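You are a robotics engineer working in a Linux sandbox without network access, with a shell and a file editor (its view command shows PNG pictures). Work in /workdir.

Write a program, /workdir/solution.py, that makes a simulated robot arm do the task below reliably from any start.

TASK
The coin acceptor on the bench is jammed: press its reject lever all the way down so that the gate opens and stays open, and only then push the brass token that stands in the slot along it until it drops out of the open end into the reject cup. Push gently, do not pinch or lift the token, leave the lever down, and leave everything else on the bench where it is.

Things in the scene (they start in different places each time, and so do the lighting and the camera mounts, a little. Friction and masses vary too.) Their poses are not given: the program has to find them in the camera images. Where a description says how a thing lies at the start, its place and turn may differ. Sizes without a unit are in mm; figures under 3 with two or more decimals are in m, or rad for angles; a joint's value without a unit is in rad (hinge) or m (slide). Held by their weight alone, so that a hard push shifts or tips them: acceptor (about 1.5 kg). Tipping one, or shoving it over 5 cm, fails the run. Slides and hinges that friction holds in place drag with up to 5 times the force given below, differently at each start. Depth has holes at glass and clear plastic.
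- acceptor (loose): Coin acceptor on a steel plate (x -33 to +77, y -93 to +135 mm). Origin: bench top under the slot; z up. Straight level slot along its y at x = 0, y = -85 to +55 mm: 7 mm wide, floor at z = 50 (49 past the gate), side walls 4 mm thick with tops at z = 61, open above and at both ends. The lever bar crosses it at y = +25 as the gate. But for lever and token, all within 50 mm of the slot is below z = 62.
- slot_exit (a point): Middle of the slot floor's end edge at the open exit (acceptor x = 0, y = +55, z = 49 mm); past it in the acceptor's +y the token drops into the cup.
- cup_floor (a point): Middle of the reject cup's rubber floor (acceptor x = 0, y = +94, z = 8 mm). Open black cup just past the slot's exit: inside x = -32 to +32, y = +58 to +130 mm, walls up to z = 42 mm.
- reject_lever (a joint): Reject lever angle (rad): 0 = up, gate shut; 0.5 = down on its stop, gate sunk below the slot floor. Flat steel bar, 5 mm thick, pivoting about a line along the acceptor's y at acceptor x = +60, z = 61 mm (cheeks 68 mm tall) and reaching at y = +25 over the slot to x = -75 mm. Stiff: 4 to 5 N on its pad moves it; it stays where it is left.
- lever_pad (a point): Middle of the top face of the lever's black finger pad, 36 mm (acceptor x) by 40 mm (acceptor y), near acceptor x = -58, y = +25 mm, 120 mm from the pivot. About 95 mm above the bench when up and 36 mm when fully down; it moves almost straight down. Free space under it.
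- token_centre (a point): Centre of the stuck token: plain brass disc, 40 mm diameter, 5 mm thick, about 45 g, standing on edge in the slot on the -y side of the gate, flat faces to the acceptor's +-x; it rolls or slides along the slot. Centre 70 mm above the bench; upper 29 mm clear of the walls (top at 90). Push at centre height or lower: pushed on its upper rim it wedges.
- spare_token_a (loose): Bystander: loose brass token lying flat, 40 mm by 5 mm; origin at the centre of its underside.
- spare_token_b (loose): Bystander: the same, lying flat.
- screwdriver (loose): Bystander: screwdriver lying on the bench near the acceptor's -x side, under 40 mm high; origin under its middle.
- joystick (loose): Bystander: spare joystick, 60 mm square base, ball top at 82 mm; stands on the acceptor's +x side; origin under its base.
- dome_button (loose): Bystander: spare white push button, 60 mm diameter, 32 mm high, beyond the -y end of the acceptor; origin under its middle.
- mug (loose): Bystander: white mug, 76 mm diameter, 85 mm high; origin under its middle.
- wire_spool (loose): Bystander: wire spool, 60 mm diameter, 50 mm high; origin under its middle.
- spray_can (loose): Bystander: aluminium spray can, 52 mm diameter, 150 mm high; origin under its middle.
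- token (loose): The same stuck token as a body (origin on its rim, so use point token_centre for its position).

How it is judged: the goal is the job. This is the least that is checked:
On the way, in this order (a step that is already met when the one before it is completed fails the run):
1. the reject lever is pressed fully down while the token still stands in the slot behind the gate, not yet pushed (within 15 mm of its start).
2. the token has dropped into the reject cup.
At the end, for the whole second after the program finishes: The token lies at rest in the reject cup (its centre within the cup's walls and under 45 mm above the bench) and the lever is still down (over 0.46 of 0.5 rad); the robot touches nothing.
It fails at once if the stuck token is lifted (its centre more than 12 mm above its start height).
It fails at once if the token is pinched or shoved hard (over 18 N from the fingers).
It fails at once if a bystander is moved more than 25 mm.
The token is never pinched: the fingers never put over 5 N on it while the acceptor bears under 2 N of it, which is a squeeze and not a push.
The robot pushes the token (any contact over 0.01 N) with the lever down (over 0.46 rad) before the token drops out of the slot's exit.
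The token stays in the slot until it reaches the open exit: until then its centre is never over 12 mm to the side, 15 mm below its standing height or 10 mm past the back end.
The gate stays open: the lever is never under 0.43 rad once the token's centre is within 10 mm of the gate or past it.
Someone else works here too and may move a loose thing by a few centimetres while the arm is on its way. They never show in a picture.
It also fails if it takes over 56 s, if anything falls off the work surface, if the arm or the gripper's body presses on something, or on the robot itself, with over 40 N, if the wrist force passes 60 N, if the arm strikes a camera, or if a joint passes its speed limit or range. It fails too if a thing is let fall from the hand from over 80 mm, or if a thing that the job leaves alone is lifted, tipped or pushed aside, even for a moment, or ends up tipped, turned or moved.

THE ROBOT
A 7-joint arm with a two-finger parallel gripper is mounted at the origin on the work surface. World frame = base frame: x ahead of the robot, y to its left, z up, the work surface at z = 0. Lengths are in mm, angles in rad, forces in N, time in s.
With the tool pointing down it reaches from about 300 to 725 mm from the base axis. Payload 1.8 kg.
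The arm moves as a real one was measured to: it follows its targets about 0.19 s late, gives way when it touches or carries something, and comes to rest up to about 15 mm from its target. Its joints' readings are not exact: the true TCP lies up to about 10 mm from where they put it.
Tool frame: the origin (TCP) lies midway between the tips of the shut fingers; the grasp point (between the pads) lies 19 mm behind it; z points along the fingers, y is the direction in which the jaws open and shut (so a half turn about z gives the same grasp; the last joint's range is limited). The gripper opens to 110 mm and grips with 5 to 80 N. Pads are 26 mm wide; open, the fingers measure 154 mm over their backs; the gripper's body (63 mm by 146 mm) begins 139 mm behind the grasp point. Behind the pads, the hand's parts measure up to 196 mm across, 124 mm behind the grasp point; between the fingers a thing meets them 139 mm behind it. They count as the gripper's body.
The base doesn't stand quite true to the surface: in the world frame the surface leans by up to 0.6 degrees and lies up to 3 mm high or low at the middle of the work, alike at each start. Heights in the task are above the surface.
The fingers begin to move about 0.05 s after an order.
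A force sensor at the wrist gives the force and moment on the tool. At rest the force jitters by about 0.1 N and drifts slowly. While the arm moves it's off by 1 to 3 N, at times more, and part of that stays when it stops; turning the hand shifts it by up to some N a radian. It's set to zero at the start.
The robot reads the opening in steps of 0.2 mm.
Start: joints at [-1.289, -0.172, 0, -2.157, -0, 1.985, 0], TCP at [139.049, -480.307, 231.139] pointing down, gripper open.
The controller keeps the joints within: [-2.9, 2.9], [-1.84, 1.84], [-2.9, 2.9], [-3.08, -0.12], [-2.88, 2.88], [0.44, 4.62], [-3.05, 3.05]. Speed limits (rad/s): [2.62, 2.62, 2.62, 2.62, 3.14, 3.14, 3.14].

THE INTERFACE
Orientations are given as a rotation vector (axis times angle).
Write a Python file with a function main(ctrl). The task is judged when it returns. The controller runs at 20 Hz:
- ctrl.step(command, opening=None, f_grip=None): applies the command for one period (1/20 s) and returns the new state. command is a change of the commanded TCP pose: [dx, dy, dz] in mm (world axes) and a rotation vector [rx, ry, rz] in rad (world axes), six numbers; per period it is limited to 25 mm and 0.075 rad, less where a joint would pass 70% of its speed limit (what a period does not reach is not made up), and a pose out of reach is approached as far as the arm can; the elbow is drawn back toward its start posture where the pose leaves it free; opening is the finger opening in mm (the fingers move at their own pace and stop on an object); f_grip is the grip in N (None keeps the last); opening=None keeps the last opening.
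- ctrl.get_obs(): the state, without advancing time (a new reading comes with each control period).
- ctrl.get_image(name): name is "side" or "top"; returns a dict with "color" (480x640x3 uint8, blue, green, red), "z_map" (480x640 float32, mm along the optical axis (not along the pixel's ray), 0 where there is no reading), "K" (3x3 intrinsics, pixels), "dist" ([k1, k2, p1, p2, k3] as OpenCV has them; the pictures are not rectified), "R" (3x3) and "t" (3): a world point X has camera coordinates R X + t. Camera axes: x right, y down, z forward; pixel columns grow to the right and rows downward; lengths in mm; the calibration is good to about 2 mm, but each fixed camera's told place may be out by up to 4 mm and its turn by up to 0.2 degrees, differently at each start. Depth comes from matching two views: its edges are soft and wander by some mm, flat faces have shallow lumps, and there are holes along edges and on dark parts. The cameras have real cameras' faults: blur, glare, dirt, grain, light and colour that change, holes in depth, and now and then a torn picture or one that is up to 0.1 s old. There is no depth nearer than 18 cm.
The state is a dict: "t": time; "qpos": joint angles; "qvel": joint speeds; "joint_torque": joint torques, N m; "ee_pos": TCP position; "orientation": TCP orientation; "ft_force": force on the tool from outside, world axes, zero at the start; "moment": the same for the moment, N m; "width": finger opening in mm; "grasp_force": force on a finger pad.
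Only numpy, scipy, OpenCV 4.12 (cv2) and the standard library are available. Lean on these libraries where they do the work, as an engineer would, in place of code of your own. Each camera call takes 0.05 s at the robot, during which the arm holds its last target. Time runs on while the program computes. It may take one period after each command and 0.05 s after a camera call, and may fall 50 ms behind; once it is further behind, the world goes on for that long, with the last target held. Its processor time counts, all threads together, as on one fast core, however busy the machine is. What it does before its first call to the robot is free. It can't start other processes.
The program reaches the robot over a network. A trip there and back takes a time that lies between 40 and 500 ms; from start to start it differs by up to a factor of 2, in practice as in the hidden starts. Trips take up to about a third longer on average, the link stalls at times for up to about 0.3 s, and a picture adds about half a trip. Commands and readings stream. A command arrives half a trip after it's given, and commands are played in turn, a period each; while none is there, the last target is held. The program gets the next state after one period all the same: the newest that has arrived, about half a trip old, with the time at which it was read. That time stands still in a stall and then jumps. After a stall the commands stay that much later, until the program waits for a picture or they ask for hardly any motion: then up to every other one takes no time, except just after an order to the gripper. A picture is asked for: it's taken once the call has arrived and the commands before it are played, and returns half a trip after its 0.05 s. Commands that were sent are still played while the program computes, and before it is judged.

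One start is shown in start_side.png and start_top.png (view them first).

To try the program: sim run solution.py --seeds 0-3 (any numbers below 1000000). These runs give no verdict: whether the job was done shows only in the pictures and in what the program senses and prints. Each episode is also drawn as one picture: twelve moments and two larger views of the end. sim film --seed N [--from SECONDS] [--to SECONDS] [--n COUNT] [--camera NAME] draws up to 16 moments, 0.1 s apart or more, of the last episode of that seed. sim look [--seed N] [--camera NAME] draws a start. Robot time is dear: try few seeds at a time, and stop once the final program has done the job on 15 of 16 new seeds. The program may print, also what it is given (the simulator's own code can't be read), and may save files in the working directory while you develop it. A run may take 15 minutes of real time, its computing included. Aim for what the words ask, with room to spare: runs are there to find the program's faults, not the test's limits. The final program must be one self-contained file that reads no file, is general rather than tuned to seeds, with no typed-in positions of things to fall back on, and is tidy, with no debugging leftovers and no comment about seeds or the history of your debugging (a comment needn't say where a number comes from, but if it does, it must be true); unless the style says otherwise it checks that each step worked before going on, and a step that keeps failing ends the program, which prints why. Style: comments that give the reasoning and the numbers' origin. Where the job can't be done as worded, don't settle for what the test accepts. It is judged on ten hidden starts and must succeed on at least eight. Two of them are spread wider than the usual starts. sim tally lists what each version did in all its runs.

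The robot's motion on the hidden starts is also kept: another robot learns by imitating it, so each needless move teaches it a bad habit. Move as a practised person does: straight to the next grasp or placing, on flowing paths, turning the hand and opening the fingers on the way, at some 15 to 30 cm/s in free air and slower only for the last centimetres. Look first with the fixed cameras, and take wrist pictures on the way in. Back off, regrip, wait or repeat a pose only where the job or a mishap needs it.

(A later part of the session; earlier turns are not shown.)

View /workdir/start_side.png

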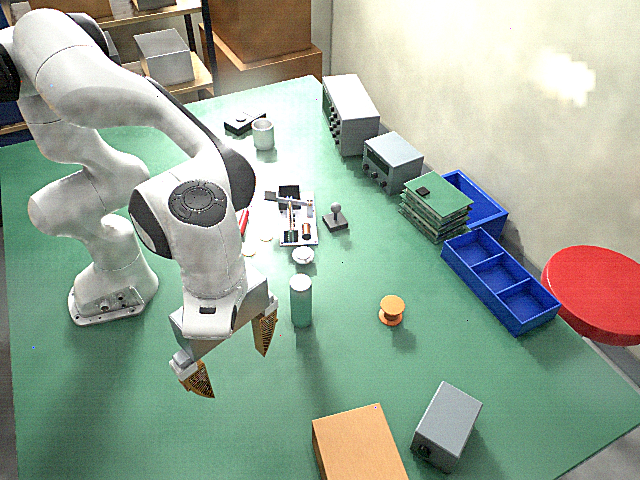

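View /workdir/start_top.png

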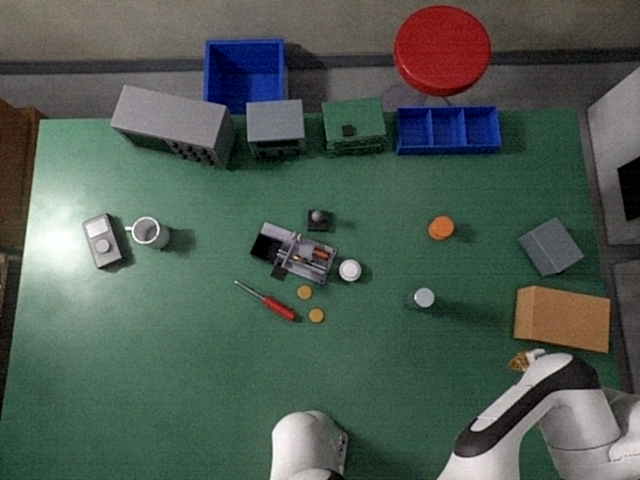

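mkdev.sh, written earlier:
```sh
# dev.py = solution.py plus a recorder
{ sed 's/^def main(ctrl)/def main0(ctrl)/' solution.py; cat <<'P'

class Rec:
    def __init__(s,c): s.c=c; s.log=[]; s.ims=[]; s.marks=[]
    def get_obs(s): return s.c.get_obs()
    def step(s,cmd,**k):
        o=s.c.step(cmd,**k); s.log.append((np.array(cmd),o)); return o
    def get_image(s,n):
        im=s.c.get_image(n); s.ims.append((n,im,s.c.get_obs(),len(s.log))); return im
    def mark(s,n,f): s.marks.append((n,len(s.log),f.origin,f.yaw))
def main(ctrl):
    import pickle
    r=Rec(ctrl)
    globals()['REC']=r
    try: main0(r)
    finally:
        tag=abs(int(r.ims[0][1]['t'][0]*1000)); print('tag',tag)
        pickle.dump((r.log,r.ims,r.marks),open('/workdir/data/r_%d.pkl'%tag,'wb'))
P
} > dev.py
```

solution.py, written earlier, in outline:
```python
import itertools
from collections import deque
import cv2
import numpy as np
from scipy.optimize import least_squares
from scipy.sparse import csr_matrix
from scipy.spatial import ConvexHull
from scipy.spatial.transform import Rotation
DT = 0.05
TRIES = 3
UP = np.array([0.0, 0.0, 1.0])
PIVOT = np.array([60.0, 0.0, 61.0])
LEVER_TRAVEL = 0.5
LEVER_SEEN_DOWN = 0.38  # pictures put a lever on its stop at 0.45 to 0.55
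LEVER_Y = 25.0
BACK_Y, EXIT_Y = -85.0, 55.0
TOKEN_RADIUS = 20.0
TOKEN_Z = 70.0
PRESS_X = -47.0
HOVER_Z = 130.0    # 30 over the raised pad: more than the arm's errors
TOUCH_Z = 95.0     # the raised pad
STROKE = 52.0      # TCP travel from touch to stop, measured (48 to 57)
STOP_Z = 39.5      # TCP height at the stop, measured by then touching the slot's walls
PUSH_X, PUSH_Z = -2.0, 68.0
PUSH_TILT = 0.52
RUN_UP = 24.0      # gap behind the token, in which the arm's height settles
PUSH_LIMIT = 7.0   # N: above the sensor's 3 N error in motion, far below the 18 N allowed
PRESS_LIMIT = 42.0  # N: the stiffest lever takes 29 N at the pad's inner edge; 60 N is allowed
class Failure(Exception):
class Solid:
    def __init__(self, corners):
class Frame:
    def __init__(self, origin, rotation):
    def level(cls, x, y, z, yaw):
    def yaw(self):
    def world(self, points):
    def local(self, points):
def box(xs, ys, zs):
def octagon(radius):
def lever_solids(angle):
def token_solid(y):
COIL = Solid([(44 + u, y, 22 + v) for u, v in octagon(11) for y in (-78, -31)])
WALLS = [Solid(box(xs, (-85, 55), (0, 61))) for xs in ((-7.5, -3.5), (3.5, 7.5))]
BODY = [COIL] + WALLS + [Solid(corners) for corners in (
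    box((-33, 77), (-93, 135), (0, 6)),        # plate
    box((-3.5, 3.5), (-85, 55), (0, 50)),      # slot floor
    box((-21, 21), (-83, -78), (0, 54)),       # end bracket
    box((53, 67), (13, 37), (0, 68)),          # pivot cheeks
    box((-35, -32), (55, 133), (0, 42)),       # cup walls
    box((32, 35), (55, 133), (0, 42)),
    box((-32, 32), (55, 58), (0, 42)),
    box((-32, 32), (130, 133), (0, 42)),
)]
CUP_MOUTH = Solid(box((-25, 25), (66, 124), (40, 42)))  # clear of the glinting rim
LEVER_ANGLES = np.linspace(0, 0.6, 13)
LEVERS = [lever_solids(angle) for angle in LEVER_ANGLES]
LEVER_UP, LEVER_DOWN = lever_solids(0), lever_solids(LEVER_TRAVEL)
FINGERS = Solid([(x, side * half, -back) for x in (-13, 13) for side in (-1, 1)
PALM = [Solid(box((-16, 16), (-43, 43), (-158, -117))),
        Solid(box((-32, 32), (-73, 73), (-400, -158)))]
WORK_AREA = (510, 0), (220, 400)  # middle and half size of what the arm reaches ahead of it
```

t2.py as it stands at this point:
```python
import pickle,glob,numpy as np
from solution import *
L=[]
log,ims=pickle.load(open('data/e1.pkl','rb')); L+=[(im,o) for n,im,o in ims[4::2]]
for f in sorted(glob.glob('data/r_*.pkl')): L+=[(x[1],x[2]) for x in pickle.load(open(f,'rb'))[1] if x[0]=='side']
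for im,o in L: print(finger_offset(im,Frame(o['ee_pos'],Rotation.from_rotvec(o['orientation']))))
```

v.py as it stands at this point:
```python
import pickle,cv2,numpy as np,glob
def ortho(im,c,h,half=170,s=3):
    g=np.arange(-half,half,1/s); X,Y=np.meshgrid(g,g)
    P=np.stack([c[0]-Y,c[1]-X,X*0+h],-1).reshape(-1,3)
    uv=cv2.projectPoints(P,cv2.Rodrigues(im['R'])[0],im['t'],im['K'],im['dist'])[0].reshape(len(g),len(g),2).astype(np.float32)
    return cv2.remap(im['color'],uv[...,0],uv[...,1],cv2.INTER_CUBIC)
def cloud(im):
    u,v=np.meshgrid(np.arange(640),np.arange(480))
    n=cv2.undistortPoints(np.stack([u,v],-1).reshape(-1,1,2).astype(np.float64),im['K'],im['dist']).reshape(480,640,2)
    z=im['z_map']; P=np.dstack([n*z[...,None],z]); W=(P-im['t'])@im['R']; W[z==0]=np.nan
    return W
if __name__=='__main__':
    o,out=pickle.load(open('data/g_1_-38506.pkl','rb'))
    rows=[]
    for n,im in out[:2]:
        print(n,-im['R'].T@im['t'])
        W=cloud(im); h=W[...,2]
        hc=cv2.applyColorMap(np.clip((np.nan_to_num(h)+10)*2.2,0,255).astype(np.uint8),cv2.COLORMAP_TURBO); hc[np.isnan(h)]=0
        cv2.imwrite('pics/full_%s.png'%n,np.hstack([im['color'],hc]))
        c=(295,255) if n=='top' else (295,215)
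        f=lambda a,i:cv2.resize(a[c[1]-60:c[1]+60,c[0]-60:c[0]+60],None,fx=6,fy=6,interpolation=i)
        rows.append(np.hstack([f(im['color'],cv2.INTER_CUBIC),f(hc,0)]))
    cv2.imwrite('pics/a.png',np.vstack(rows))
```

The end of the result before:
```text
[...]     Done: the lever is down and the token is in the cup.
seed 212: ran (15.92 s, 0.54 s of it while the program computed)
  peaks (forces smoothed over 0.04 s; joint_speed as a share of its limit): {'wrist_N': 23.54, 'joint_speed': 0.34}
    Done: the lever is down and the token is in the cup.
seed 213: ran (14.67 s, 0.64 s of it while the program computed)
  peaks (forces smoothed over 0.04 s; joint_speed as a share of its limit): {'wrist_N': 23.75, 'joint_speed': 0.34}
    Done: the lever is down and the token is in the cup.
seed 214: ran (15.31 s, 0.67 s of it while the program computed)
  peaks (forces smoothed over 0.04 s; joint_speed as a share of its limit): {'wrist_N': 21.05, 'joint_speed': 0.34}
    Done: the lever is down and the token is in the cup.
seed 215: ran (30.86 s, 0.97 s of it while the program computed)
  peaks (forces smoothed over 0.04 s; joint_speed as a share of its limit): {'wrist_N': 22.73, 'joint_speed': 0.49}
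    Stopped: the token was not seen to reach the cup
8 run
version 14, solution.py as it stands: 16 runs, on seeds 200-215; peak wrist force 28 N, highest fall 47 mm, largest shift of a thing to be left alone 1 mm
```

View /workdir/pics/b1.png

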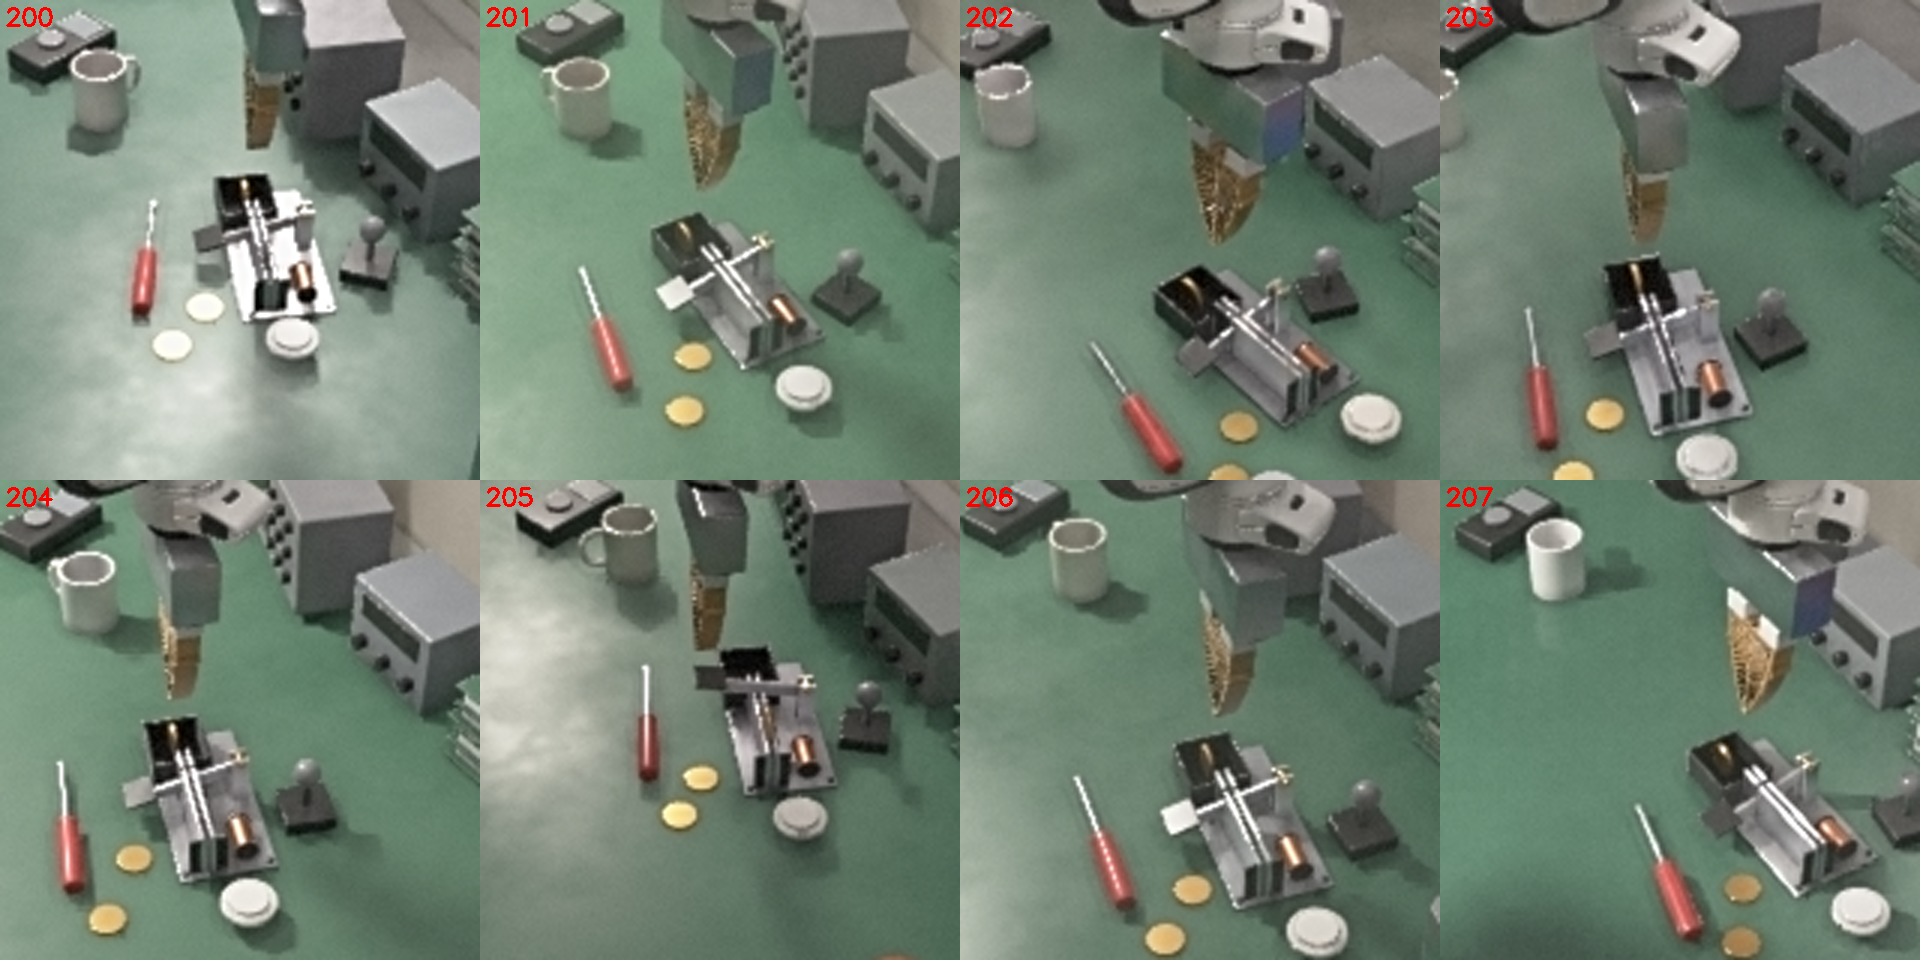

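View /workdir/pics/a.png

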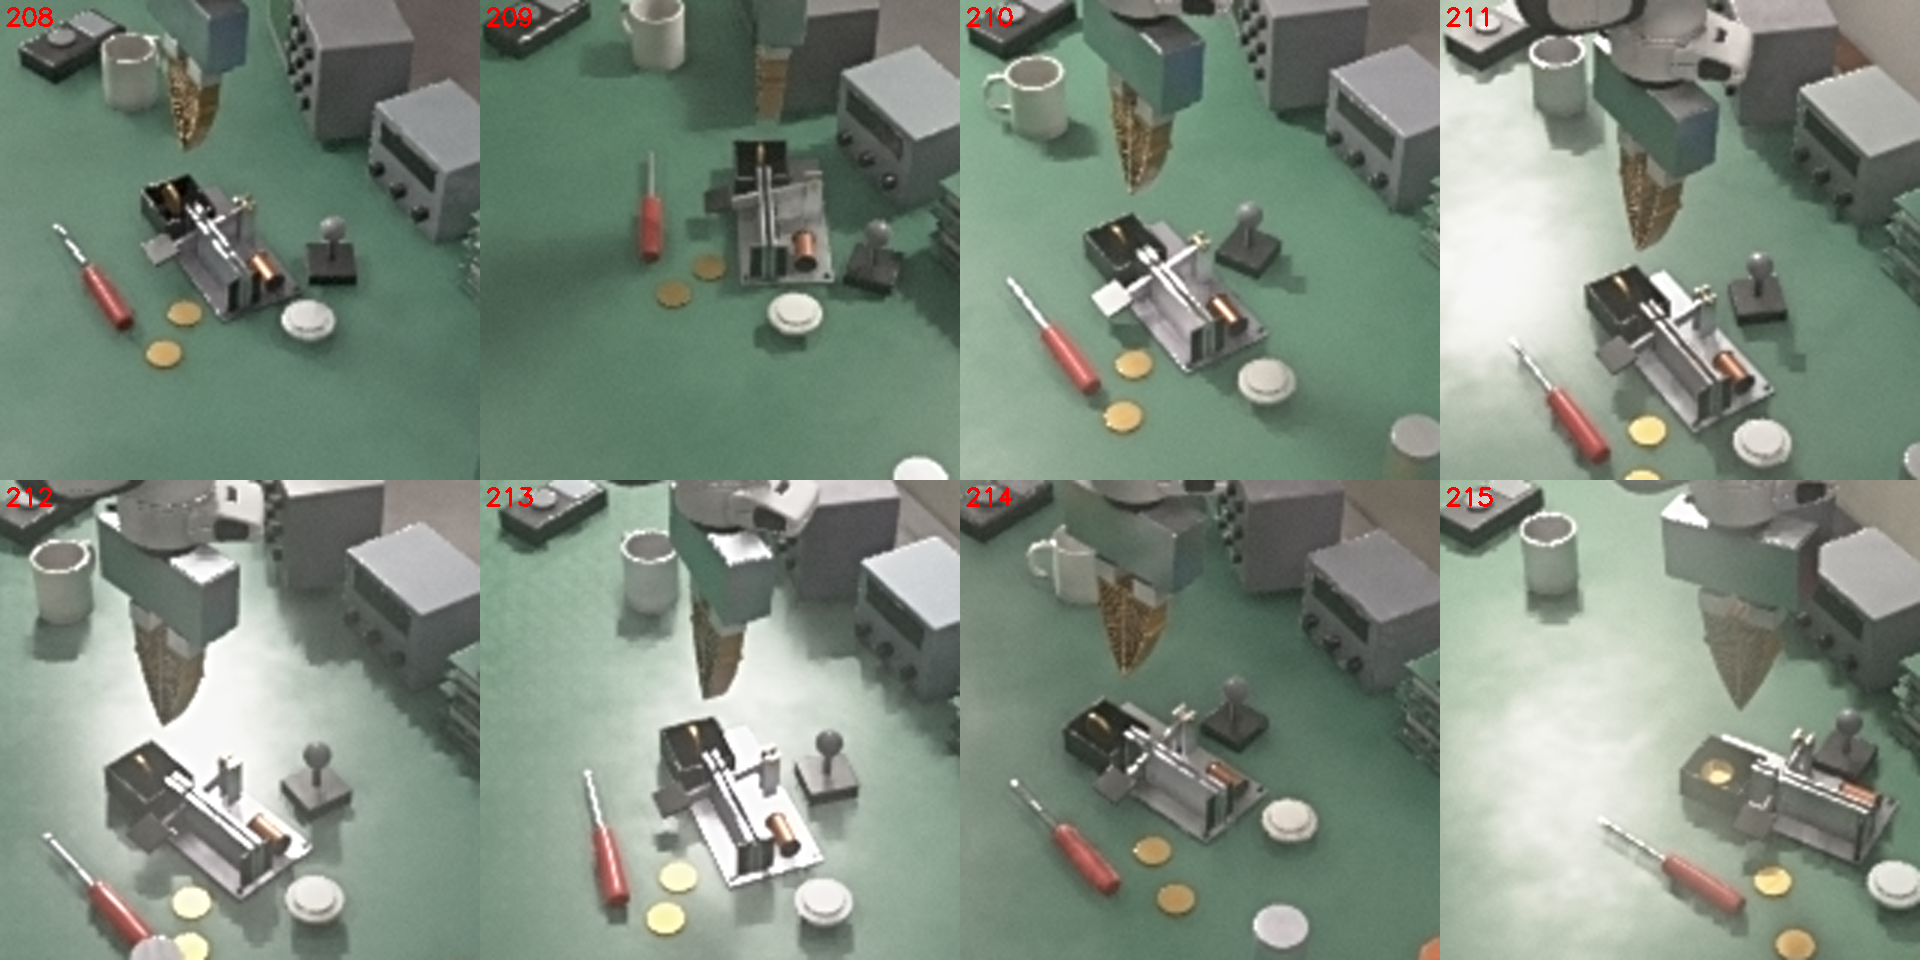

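```bash
cd /workdir; sh mkdev.sh; cat >> dev.py <<'E'
_press,_push=Job.press,Job.push
def press(s): REC.mark('press',s.acceptor); return _press(s)
def push(s):
    REC.mark('push',s.acceptor); r=_push(s); REC.mark('out',s.acceptor); print('push',r,s.token_y); return r
def clear(s):
    s.push(); s.arm.catch_up(40); s.resight(LEVER_DOWN,False); print(s.seen.token_y(.16),s.seen.token_in_cup())
_sv=Job.survey
def sv(s): _sv(s); REC.mark('top',s.acceptor); print(s.acceptor.origin,s.acceptor.yaw,s.token_y)
Job.press,Job.push,Job.clear_token,Job.survey=press,push,clear,sv
E
mkdir -p old6; mv data/r_* old6; sim run dev.py --seeds 205,209,215 | grep -v drawn; python3 - <<'E'
import pickle,glob,sys,numpy as np,cv2
from solution import *
rows=[]
for f in sorted(glob.glob('data/r_*.pkl')):
    log,ims,marks=pickle.load(open(f,'rb')); A=Frame.level(*marks[0][2],marks[0][3]); T=[]
    for n,im,o,k in ims[1:4]:
        V=View(im,A.world((0,15,80)),52,6); a=V.colour.astype(np.uint8); cv2.putText(a,'%s %.1f'%(f[7:-4],o['t']),(0,15),0,.5,(0,0,255)); T.append(a)
        cv2.drawContours(a,cv2.findContours(np.uint8(V.cast([FINGERS],Frame(o['ee_pos'],Rotation.from_rotvec(o['orientation'])))<FAR),0,1)[0],-1,(255,0,255))
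    rows.append(np.hstack(T))
cv2.imwrite('pics/a.png',np.vstack(rows))
E
```

View /workdir/pics/a.png

```text
seed 205: ran (6.7 s, 0.49 s of it while the program computed)
  peaks (forces smoothed over 0.04 s; joint_speed as a share of its limit): {'wrist_N': 2.74, 'joint_speed': 0.23}
  printed:
    [596.19197465  47.62428085   5.08750062] -0.2597025895955515 -44.0
    Stopped: the fingers don't show in the side pictures
    tag 44437
seed 209: ran (15.95 s, 0.51 s of it while the program computed)
  peaks (forces smoothed over 0.04 s; joint_speed as a share of its limit): {'wrist_N': 24.54, 'joint_speed': 0.42}
  printed:
    [639.03231151  51.6849515    1.77803731] -0.4360430546801658 -16.0
    push True -20.0
    None True
    Done: the lever is down and the token is in the cup.
    tag 47135
seed 215: ran (16.33 s, 0.62 s of it while the program computed)
  peaks (forces smoothed over 0.04 s; joint_speed as a share of its limit): {'wrist_N': 22.9, 'joint_speed': 0.5}
  printed:
    [ 6.08687661e+02 -1.31163410e+02  4.09956348e-01] 0.3174001737422909 -44.0
    push True -44.0
    None False
    Done: the lever is down and the token is in the cup.
    tag 4632
3 run
```

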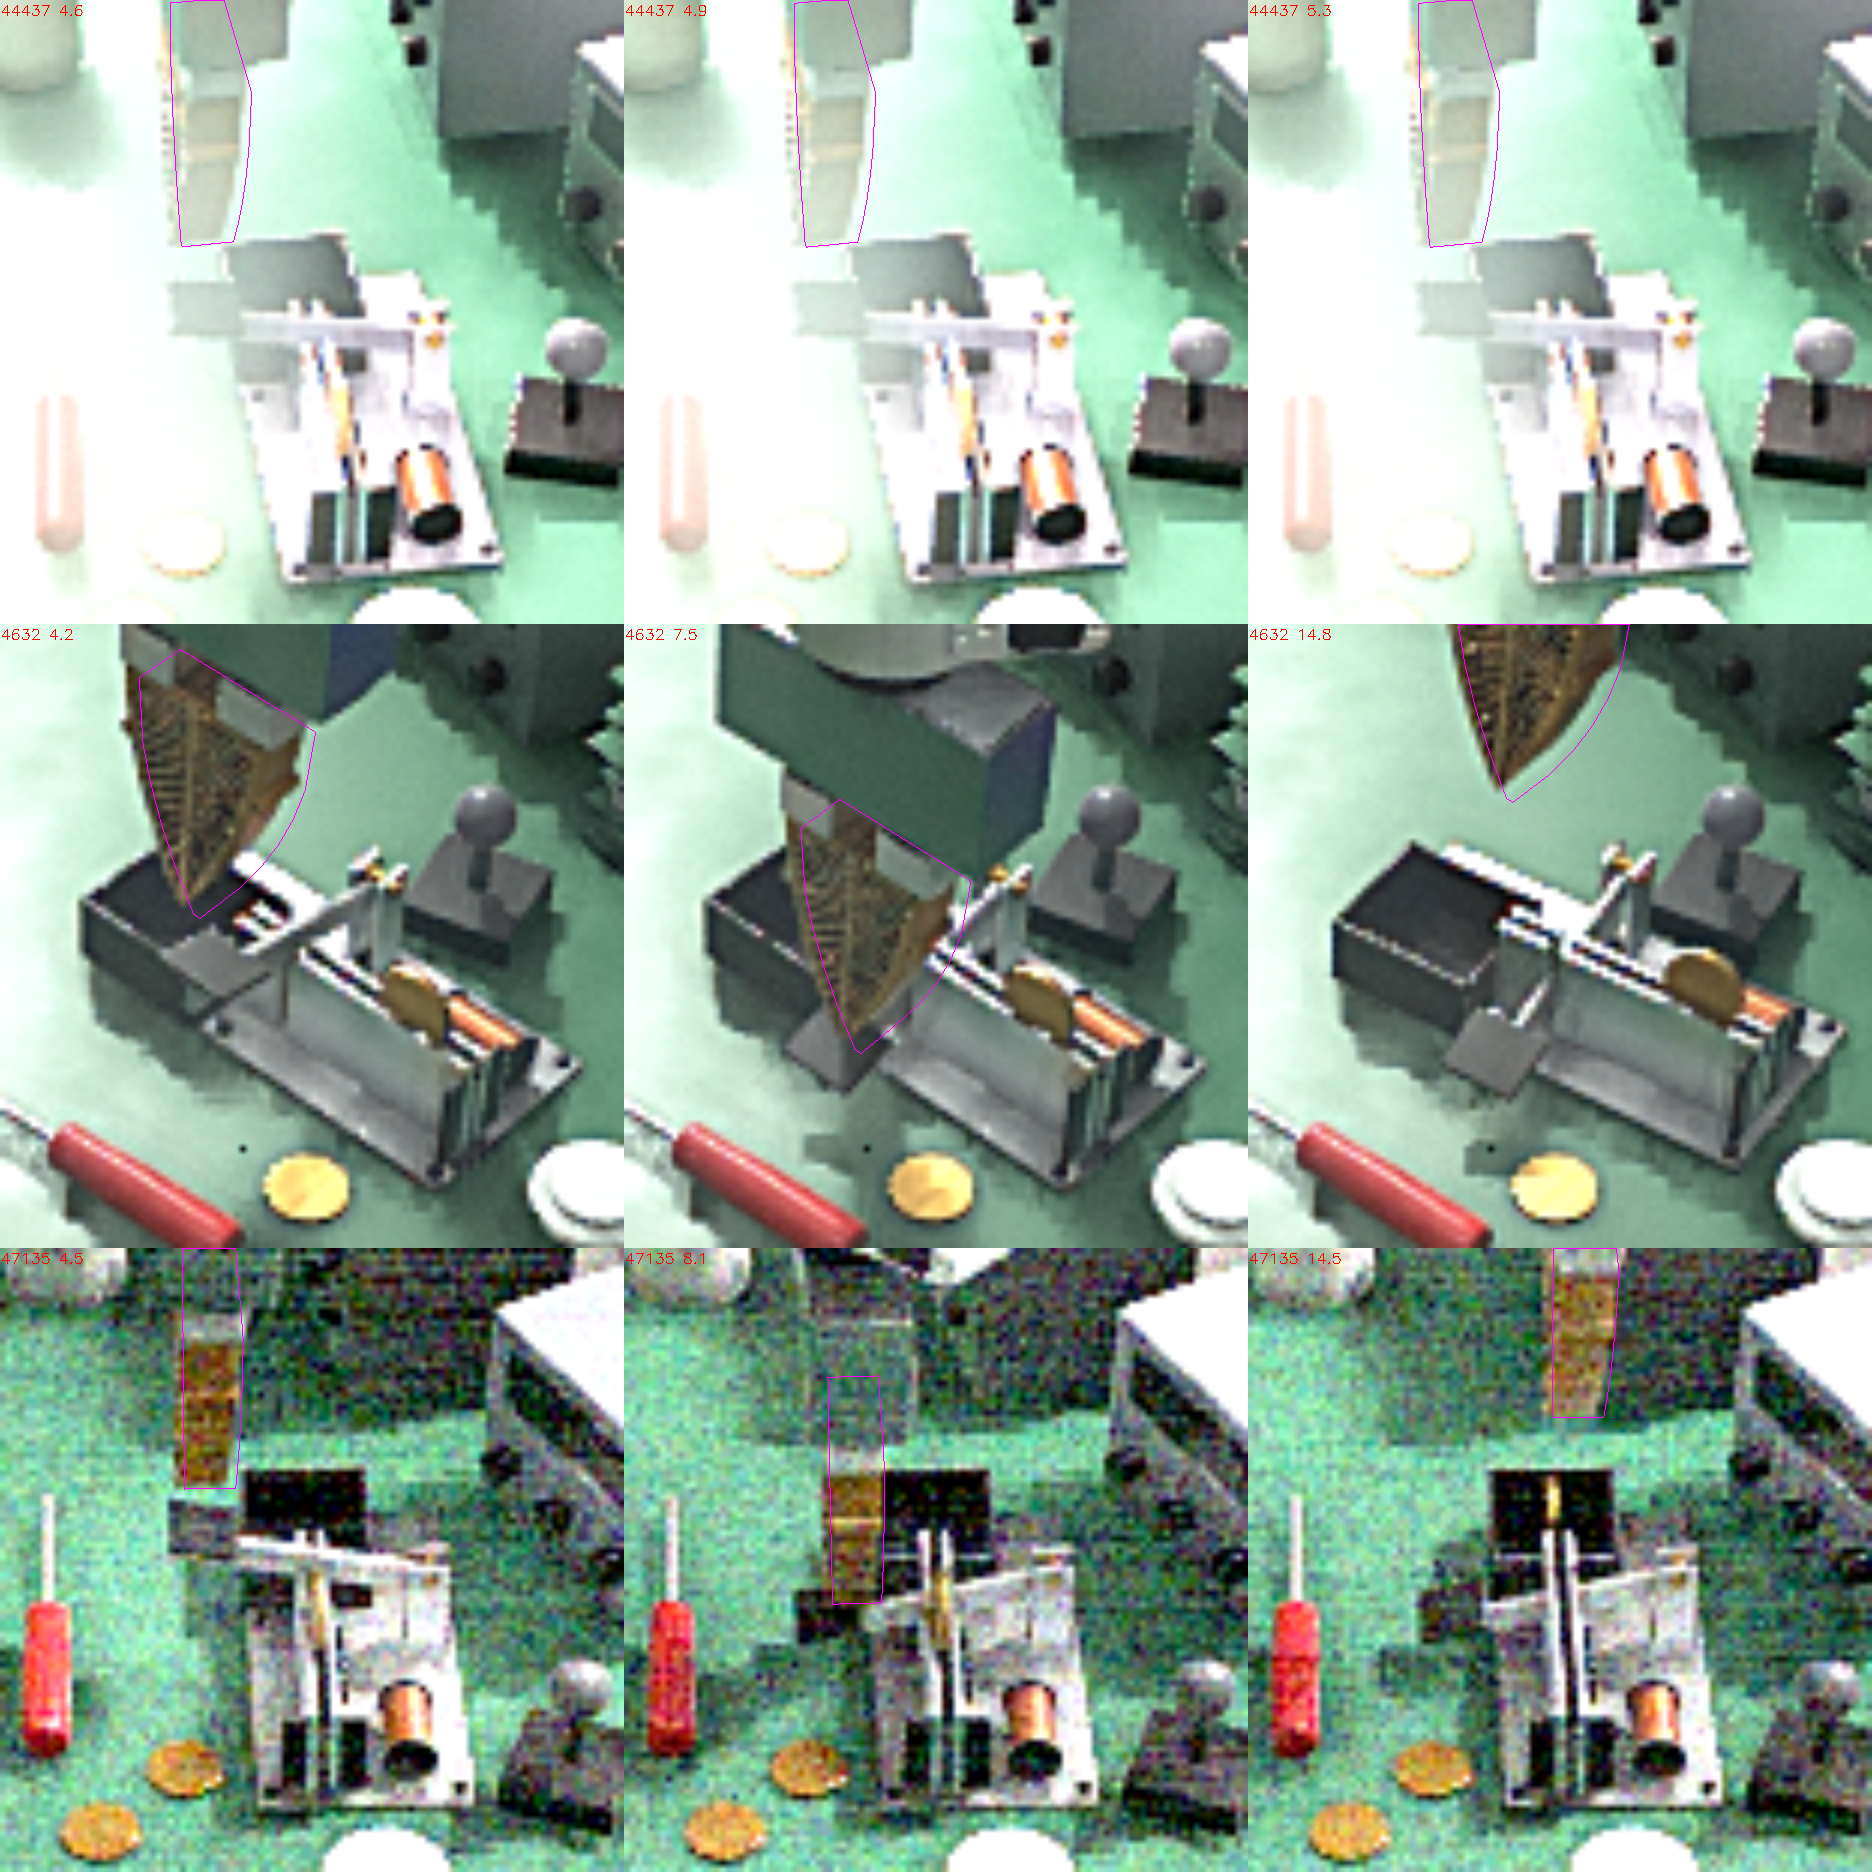

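```bash
cd /workdir; python3 - <<'E'
import pickle,numpy as np
from solution import *
np.set_printoptions(suppress=True,precision=1,linewidth=200,floatmode='fixed')
log,ims,marks=pickle.load(open('data/r_4632.pkl','rb')); cmd=ims[0][2]['ee_pos']+np.cumsum([c[:3] for c,o in log],0)
print(marks); M={n:(k,Frame.level(*p,y)) for n,k,p,y in marks}; k,F=M['push']
for i in range(M['press'][0]+20,M['out'][0],2): o=log[i][1]; print(i-k,F.local(cmd[i]),F.local(o['ee_pos']),np.array2string(o['qpos'],precision=2),o['ft_force']@F.axes,np.array2string((F.rotation.inv()*Rotation.from_rotvec(o['orientation'])*Rotation.from_euler('x',np.pi)).as_rotvec(),precision=2))
E
```

```text
[('top', 0, array([ 608.7, -131.2,    0.4]), np.float64(0.3174001737422909)), ('press', 74, array([ 612.7, -137.5,    1.3]), np.float64(0.3432801037040704)), ('push', 132, array([ 612.5, -139.6,    3.6]), np.float64(0.3212817910471122)), ('out', 256, array([ 612.5, -139.6,    3.6]), np.float64(0.3212817910471122))]
-38 [-42.7  18.4  80.8] [-45.1  28.0  98.2] [-0.41  0.19  0.19 -2.06 -0.02  2.24 -0.53] [-2.6 -1.6 -0.8] [ 0.02  0.00 -0.01]
-36 [-43.4  17.8  75.8] [-43.7  27.8  92.4] [-0.40  0.20  0.18 -2.06 -0.02  2.25 -0.53] [-3.3 -1.1  0.3] [ 0.02  0.00 -0.00]
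-34 [-43.5  18.3  70.8] [-43.9  27.4  89.7] [-0.40  0.21  0.17 -2.06 -0.02  2.25 -0.53] [-3.6  0.5  7.5] [ 0.02  0.00 -0.00]
-32 [-43.2  18.8  64.9] [-43.8  27.5  89.7] [-0.39  0.21  0.17 -2.06 -0.02  2.25 -0.53] [-4.2  0.6  7.6] [ 0.02  0.00 -0.00]
-30 [-43.3  19.1  58.3] [-43.9  27.3  89.6] [-0.39  0.21  0.16 -2.06 -0.02  2.25 -0.53] [-4.3  1.0  8.7] [ 0.02  0.00 -0.00]
-28 [-43.5  19.4  51.5] [-43.8  27.3  88.8] [-0.38  0.21  0.16 -2.06 -0.02  2.26 -0.53] [-4.7  0.6  9.6] [ 0.02  0.00 -0.00]
-26 [-43.8  19.6  44.6] [-44.5  27.3  85.3] [-0.38  0.21  0.15 -2.07 -0.02  2.26 -0.53] [-5.2  0.6  9.7] [ 0.02  0.00 -0.00]
-24 [-44.2  19.9  37.6] [-45.4  27.4  80.7] [-0.37  0.22  0.15 -2.07 -0.02  2.27 -0.53] [-6.1  1.3  9.8] [ 0.02  0.01 -0.00]
-22 [-44.7  20.1  30.6] [-46.3  27.4  73.1] [-0.37  0.23  0.14 -2.08 -0.02  2.29 -0.53] [-6.1  0.7  9.6] [ 0.02  0.01 -0.00]
-20 [-45.2  20.4  24.4] [-46.7  27.4  64.8] [-0.36  0.24  0.13 -2.09 -0.02  2.31 -0.53] [-5.3  0.1  9.0] [ 0.02  0.01 -0.00]
-18 [-45.7  20.5  20.4] [-46.6  27.4  57.4] [-0.36  0.25  0.13 -2.09 -0.02  2.33 -0.54] [-6.0 -0.5  8.8] [ 0.02  0.00 -0.00]
-16 [-46.1  20.7  17.2] [-46.0  27.3  50.4] [-0.35  0.26  0.12 -2.10 -0.02  2.34 -0.54] [-4.3  0.7  9.7] [ 0.02  0.00 -0.00]
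-14 [-46.5  20.9  14.4] [-45.0  27.3  44.0] [-0.35  0.27  0.12 -2.10 -0.02  2.36 -0.54] [-4.5 -0.4  9.6] [ 0.02  0.00 -0.00]
-12 [-46.8  21.0  11.8] [-44.1  27.2  39.2] [-0.34  0.28  0.11 -2.10 -0.02  2.37 -0.54] [-6.8  1.5 19.8] [ 0.02 -0.00 -0.00]
-10 [-47.3  21.3   9.2] [-44.0  27.1  39.6] [-0.34  0.28  0.11 -2.10 -0.02  2.37 -0.54] [-5.7  0.7 16.0] [ 0.02 -0.00 -0.00]
-8 [-47.9  21.7   6.7] [-44.0  27.0  39.5] [-0.33  0.28  0.11 -2.10 -0.02  2.37 -0.54] [-6.1  1.4 16.8] [ 0.02 -0.00  0.00]
-6 [-50.8  22.0  12.9] [-44.0  27.0  39.3] [-0.33  0.28  0.10 -2.10 -0.02  2.38 -0.54] [-6.3  2.1 18.7] [ 0.01 -0.00  0.00]
-4 [-49.3  21.8  40.7] [-44.0  27.0  39.1] [-0.33  0.28  0.10 -2.10 -0.02  2.38 -0.54] [-7.0  2.7 21.0] [ 0.01 -0.00  0.00]
-2 [-48.9  21.8  51.9] [-44.0  26.9  39.0] [-0.32  0.28  0.10 -2.10 -0.02  2.38 -0.54] [-7.0  3.5 22.5] [ 0.01 -0.00  0.00]
0 [-48.8  21.7  52.4] [-44.0  21.4  45.6] [-0.32  0.27  0.09 -2.10 -0.02  2.38 -0.55] [-2.8 -1.6 -0.3] [ 0.00 -0.01  0.01]
2 [-48.8  21.3  54.8] [-44.0  21.4  45.6] [-0.32  0.27  0.09 -2.10 -0.02  2.38 -0.55] [-2.6 -1.3  0.1] [ 0.00 -0.01  0.01]
4 [-48.7  19.6  62.4] [-43.8  21.6  45.6] [-0.32  0.27  0.09 -2.10 -0.02  2.38 -0.55] [-2.7 -1.0 -0.4] [ 0.00 -0.01  0.01]
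6 [-48.2  14.6  73.2] [-44.0  21.4  45.7] [-0.32  0.27  0.08 -2.10 -0.02  2.38 -0.55] [-2.9 -1.3 -0.5] [ 0.00 -0.01  0.01]
8 [-46.8   4.6  82.1] [-46.5  20.7  47.1] [-0.32  0.27  0.08 -2.10 -0.02  2.36 -0.55] [-2.8 -1.1 -1.0] [ 0.01 -0.00  0.01]
10 [-44.7  -9.2  87.4] [-49.0  20.4  52.3] [-0.32  0.27  0.07 -2.08  0.00  2.32 -0.57] [-2.5 -0.6 -1.6] [0.03 0.01 0.00]
12 [-42.2 -24.4  91.4] [-51.6  17.0  64.6] [-0.34  0.27  0.07 -2.04  0.04  2.26 -0.62] [-3.2 -0.8 -0.1] [ 0.07  0.01 -0.00]
14 [-39.8 -39.8  95.4] [-54.0   8.5  79.1] [-0.36  0.28  0.06 -1.98  0.08  2.18 -0.66] [-3.5 -1.3  0.3] [ 0.11  0.01 -0.01]
16 [-37.3 -55.0  99.3] [-55.6  -4.7  91.5] [-0.40  0.31  0.06 -1.90  0.12  2.10 -0.71] [-2.7 -0.4  0.8] [ 0.16  0.01 -0.01]
18 [-33.9 -69.0 102.2] [-56.2 -19.8  99.5] [-0.43  0.35  0.06 -1.80  0.15  2.01 -0.76] [-2.7 -1.2  2.2] [ 0.21  0.01 -0.01]
20 [-28.0 -79.9 102.7] [-55.6 -35.9 104.1] [-0.47  0.43  0.05 -1.68  0.18  1.91 -0.80] [-3.4 -1.3  1.3] [ 0.27  0.01 -0.01]
22 [-19.5 -87.4 100.4] [-54.4 -48.8 106.1] [-0.50  0.50  0.05 -1.57  0.20  1.83 -0.82] [-2.8 -1.5  0.6] [ 0.32  0.02 -0.02]
24 [-10.2 -92.8  96.7] [-55.1 -58.4 104.2] [-0.52  0.58  0.05 -1.44  0.21  1.73 -0.84] [-3.5 -1.7  2.5] [ 0.37  0.03 -0.02]
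26 [ -3.2 -96.5  92.6] [-57.2 -61.4  95.1] [-0.54  0.68  0.06 -1.32  0.23  1.64 -0.84] [-3.1 -2.5  2.5] [ 0.44  0.05 -0.02]
28 [  0.0 -97.8  88.0] [-59.8 -55.7  78.3] [-0.55  0.78  0.07 -1.20  0.23  1.55 -0.84] [-2.1 -3.9  2.4] [ 0.50  0.08 -0.02]
30 [  0.7 -97.3  83.1] [-64.3 -42.9  54.9] [-0.55  0.89  0.07 -1.10  0.24  1.47 -0.84] [-2.7 -2.8  2.2] [ 0.58  0.13 -0.01]
32 [  0.7 -96.5  78.2] [-68.5 -27.5  31.4] [-0.55  0.99  0.09 -1.01  0.24  1.40 -0.83] [-2.6 -1.3 -0.6] [ 0.64  0.17 -0.00]
34 [  0.7 -95.5  73.6] [-58.8 -25.5  10.3] [-0.55  1.08  0.10 -0.89  0.24  1.38 -0.83] [-1.7  1.2 -8.2] [0.66 0.16 0.01]
36 [  0.7 -94.0  70.4] [-34.4 -52.0  20.8] [-0.55  1.12  0.11 -0.78  0.24  1.38 -0.83] [-1.6 -2.3 -3.4] [0.61 0.10 0.01]
38 [  2.8 -95.9  72.4] [-16.8 -77.0  49.3] [-0.56  1.11  0.11 -0.70  0.24  1.38 -0.83] [-2.9 -4.0  2.9] [0.54 0.04 0.01]
40 [  5.2 -91.1  72.9] [ -8.3 -90.7  72.2] [-0.56  1.09  0.11 -0.67  0.24  1.38 -0.83] [-3.6 -3.4  4.3] [0.51 0.01 0.02]
42 [  5.9 -85.8  71.6] [ -4.6 -94.7  82.8] [-0.56  1.08  0.11 -0.67  0.24  1.38 -0.83] [-2.4 -2.1  1.4] [ 0.50 -0.00  0.02]
44 [  5.0 -80.7  68.5] [ -2.7 -93.1  81.8] [-0.56  1.09  0.12 -0.66  0.24  1.38 -0.82] [-3.0 -1.0  0.4] [ 0.50 -0.00  0.02]
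46 [  4.3 -76.6  66.3] [ -1.5 -89.4  78.3] [-0.56  1.09  0.12 -0.67  0.24  1.38 -0.82] [-3.7 -1.9  0.6] [ 0.51 -0.00  0.02]
48 [  3.1 -72.4  65.0] [  1.9 -86.9  72.1] [-0.56  1.09  0.13 -0.69  0.24  1.41 -0.82] [-2.3 -2.3 -0.1] [ 0.51 -0.01  0.02]
50 [  0.7 -67.2  66.3] [  4.5 -83.8  65.4] [-0.56  1.07  0.13 -0.73  0.24  1.44 -0.82] [-3.0 -1.8  0.2] [ 0.51 -0.01  0.01]
52 [ -1.3 -62.0  69.6] [  5.5 -80.2  61.3] [-0.56  1.05  0.14 -0.78  0.24  1.46 -0.82] [-3.1 -3.9  3.9] [ 0.51 -0.01  0.01]
54 [ -2.7 -56.6  72.0] [  5.5 -78.4  62.8] [-0.56  1.03  0.14 -0.82  0.24  1.49 -0.82] [-2.3 -2.4  0.8] [ 0.50 -0.01  0.01]
56 [ -3.8 -50.9  72.6] [  4.1 -73.7  64.4] [-0.56  0.99  0.14 -0.88  0.24  1.51 -0.82] [-1.7 -2.5  0.7] [ 0.50 -0.01  0.01]
58 [ -4.5 -45.5  72.5] [  2.2 -68.0  66.2] [-0.56  0.96  0.14 -0.93  0.24  1.52 -0.82] [-2.8 -2.3  0.0] [ 0.50 -0.00  0.01]
60 [ -4.5 -40.1  72.0] [  0.4 -62.3  68.1] [-0.56  0.93  0.14 -0.98  0.24  1.54 -0.82] [-2.6 -2.5 -0.2] [0.50 0.00 0.01]
62 [ -3.9 -34.6  70.9] [ -1.4 -56.8  69.6] [-0.56  0.90  0.15 -1.03  0.24  1.56 -0.82] [-2.7 -2.3 -0.1] [0.50 0.00 0.01]
64 [ -3.0 -29.1  69.9] [ -3.0 -51.2  70.2] [-0.56  0.88  0.15 -1.07  0.24  1.58 -0.82] [-3.0 -1.7  0.7] [0.50 0.01 0.01]
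66 [ -2.0 -23.6  69.2] [ -4.3 -45.6  69.9] [-0.56  0.86  0.15 -1.11  0.24  1.59 -0.82] [-3.3 -2.2  0.3] [0.50 0.01 0.01]
68 [ -0.9 -18.1  69.1] [ -5.0 -40.1  68.8] [-0.56  0.84  0.16 -1.14  0.24  1.61 -0.82] [-2.4 -2.5  0.2] [0.50 0.01 0.02]
70 [  0.0 -12.6  69.5] [ -5.3 -34.6  67.4] [-0.56  0.82  0.16 -1.17  0.24  1.62 -0.82] [-2.6 -1.9  0.8] [0.50 0.01 0.02]
72 [ 0.8 -7.1 70.2] [ -5.1 -29.0  66.2] [-0.55  0.81  0.16 -1.20  0.24  1.64 -0.82] [-2.7 -2.6  0.4] [0.50 0.01 0.02]
74 [ 1.2 -1.6 71.2] [ -4.5 -24.1  65.6] [-0.55  0.80  0.16 -1.22  0.24  1.65 -0.82] [-2.7 -2.6 -0.1] [0.50 0.01 0.02]
76 [ 1.2  3.9 71.9] [ -3.5 -17.9  65.7] [-0.55  0.78  0.17 -1.25  0.24  1.66 -0.82] [-2.8 -2.1 -0.1] [0.50 0.01 0.03]
78 [ 1.0  9.4 72.3] [ -2.6 -11.8  66.4] [-0.54  0.77  0.17 -1.27  0.24  1.67 -0.82] [-2.5 -1.7 -0.6] [0.51 0.01 0.03]
80 [ 0.7 14.9 72.1] [-2.0 -5.9 67.6] [-0.54  0.75  0.17 -1.29  0.25  1.68 -0.82] [-2.4 -1.6 -0.6] [0.51 0.01 0.03]
82 [ 0.4 20.4 71.7] [-1.8 -1.0 68.5] [-0.54  0.74  0.17 -1.32  0.25  1.69 -0.81] [-2.8 -2.6  0.3] [0.51 0.01 0.03]
84 [ 0.3 25.9 71.1] [-1.8  4.4 69.2] [-0.53  0.73  0.17 -1.34  0.25  1.70 -0.81] [-2.6 -2.3  0.1] [0.51 0.01 0.03]
86 [ 0.3 31.4 70.5] [-2.0  7.6 69.3] [-0.53  0.72  0.17 -1.35  0.25  1.71 -0.81] [-2.5 -1.6  0.2] [0.51 0.01 0.03]
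88 [ 0.3 37.7 70.2] [-2.0  7.6 69.3] [-0.53  0.72  0.17 -1.35  0.25  1.71 -0.81] [-2.5 -1.6  0.2] [0.51 0.01 0.03]
90 [ 0.1 45.9 69.9] [-2.8 20.8 68.3] [-0.52  0.69  0.18 -1.41  0.26  1.74 -0.81] [-2.8 -1.5  0.0] [0.51 0.01 0.03]
92 [ 0.8 48.2 70.3] [-3.7 24.9 68.0] [-0.52  0.68  0.18 -1.43  0.26  1.74 -0.81] [-2.5 -1.5 -0.1] [0.51 0.01 0.03]
94 [ 1.6 50.1 70.5] [-4.3 26.7 68.0] [-0.52  0.67  0.18 -1.44  0.27  1.75 -0.81] [-2.9 -2.3  0.0] [0.51 0.01 0.03]
96 [ 2.3 52.3 70.6] [-4.3 29.4 67.7] [-0.52  0.66  0.18 -1.45  0.27  1.76 -0.81] [-2.5 -2.8  0.4] [0.51 0.01 0.03]
98 [ 2.7 54.3 70.9] [-3.9 34.7 67.2] [-0.52  0.65  0.18 -1.47  0.27  1.77 -0.80] [-3.2 -2.0 -0.4] [0.51 0.01 0.03]
100 [ 3.1 55.4 73.8] [-3.6 39.9 66.9] [-0.51  0.64  0.18 -1.49  0.28  1.77 -0.80] [-3.5 -1.1 -0.3] [0.51 0.01 0.03]
102 [ 3.8 56.3 81.4] [-3.2 45.1 67.2] [-0.51  0.64  0.18 -1.50  0.28  1.78 -0.80] [-2.2 -1.9  0.3] [0.51 0.01 0.03]
104 [ 4.2 55.0 91.9] [-2.7 48.4 67.8] [-0.50  0.63  0.18 -1.51  0.28  1.79 -0.79] [-2.7 -2.6  0.2] [0.51 0.01 0.03]
106 [  4.3  53.0 101.8] [-2.5 50.4 68.3] [-0.50  0.62  0.18 -1.52  0.28  1.79 -0.79] [-2.9 -2.9  0.1] [0.51 0.01 0.03]
108 [  4.3  51.5 110.2] [-2.5 51.8 69.1] [-0.50  0.62  0.18 -1.52  0.28  1.79 -0.79] [-3.1 -2.2 -0.3] [0.51 0.01 0.03]
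110 [  4.3  50.1 118.3] [-1.6 52.2 71.9] [-0.50  0.61  0.18 -1.53  0.28  1.79 -0.79] [-2.9 -2.5 -1.3] [0.50 0.01 0.03]
112 [  4.3  48.7 126.3] [ 0.6 52.2 78.2] [-0.50  0.60  0.18 -1.53  0.28  1.79 -0.78] [-2.9 -2.3 -1.6] [0.50 0.01 0.02]
114 [  4.3  47.4 134.4] [ 5.3 52.4 88.5] [-0.49  0.58  0.18 -1.54  0.28  1.80 -0.77] [-2.5 -2.9 -0.3] [ 0.48 -0.00  0.02]
116 [  4.3  46.1 142.3] [11.2 51.9 99.7] [-0.47  0.54  0.18 -1.56  0.27  1.82 -0.75] [-3.9 -2.7  0.5] [ 0.44 -0.01  0.02]
118 [  2.0  44.7 148.7] [ 13.0  51.5 104.1] [-0.46  0.52  0.18 -1.58  0.26  1.84 -0.73] [-3.9 -2.2  0.8] [ 0.42 -0.01  0.02]
120 [ -0.5  43.6 153.2] [ 13.0  51.5 104.1] [-0.46  0.52  0.18 -1.58  0.26  1.84 -0.73] [-3.9 -2.2  0.8] [ 0.42 -0.01  0.02]
122 [ -2.3  42.5 156.9] [ 18.1  52.6 128.6] [-0.38  0.39  0.17 -1.69  0.16  1.95 -0.63] [-3.0 -2.6  0.7] [ 0.24 -0.01  0.02]
```

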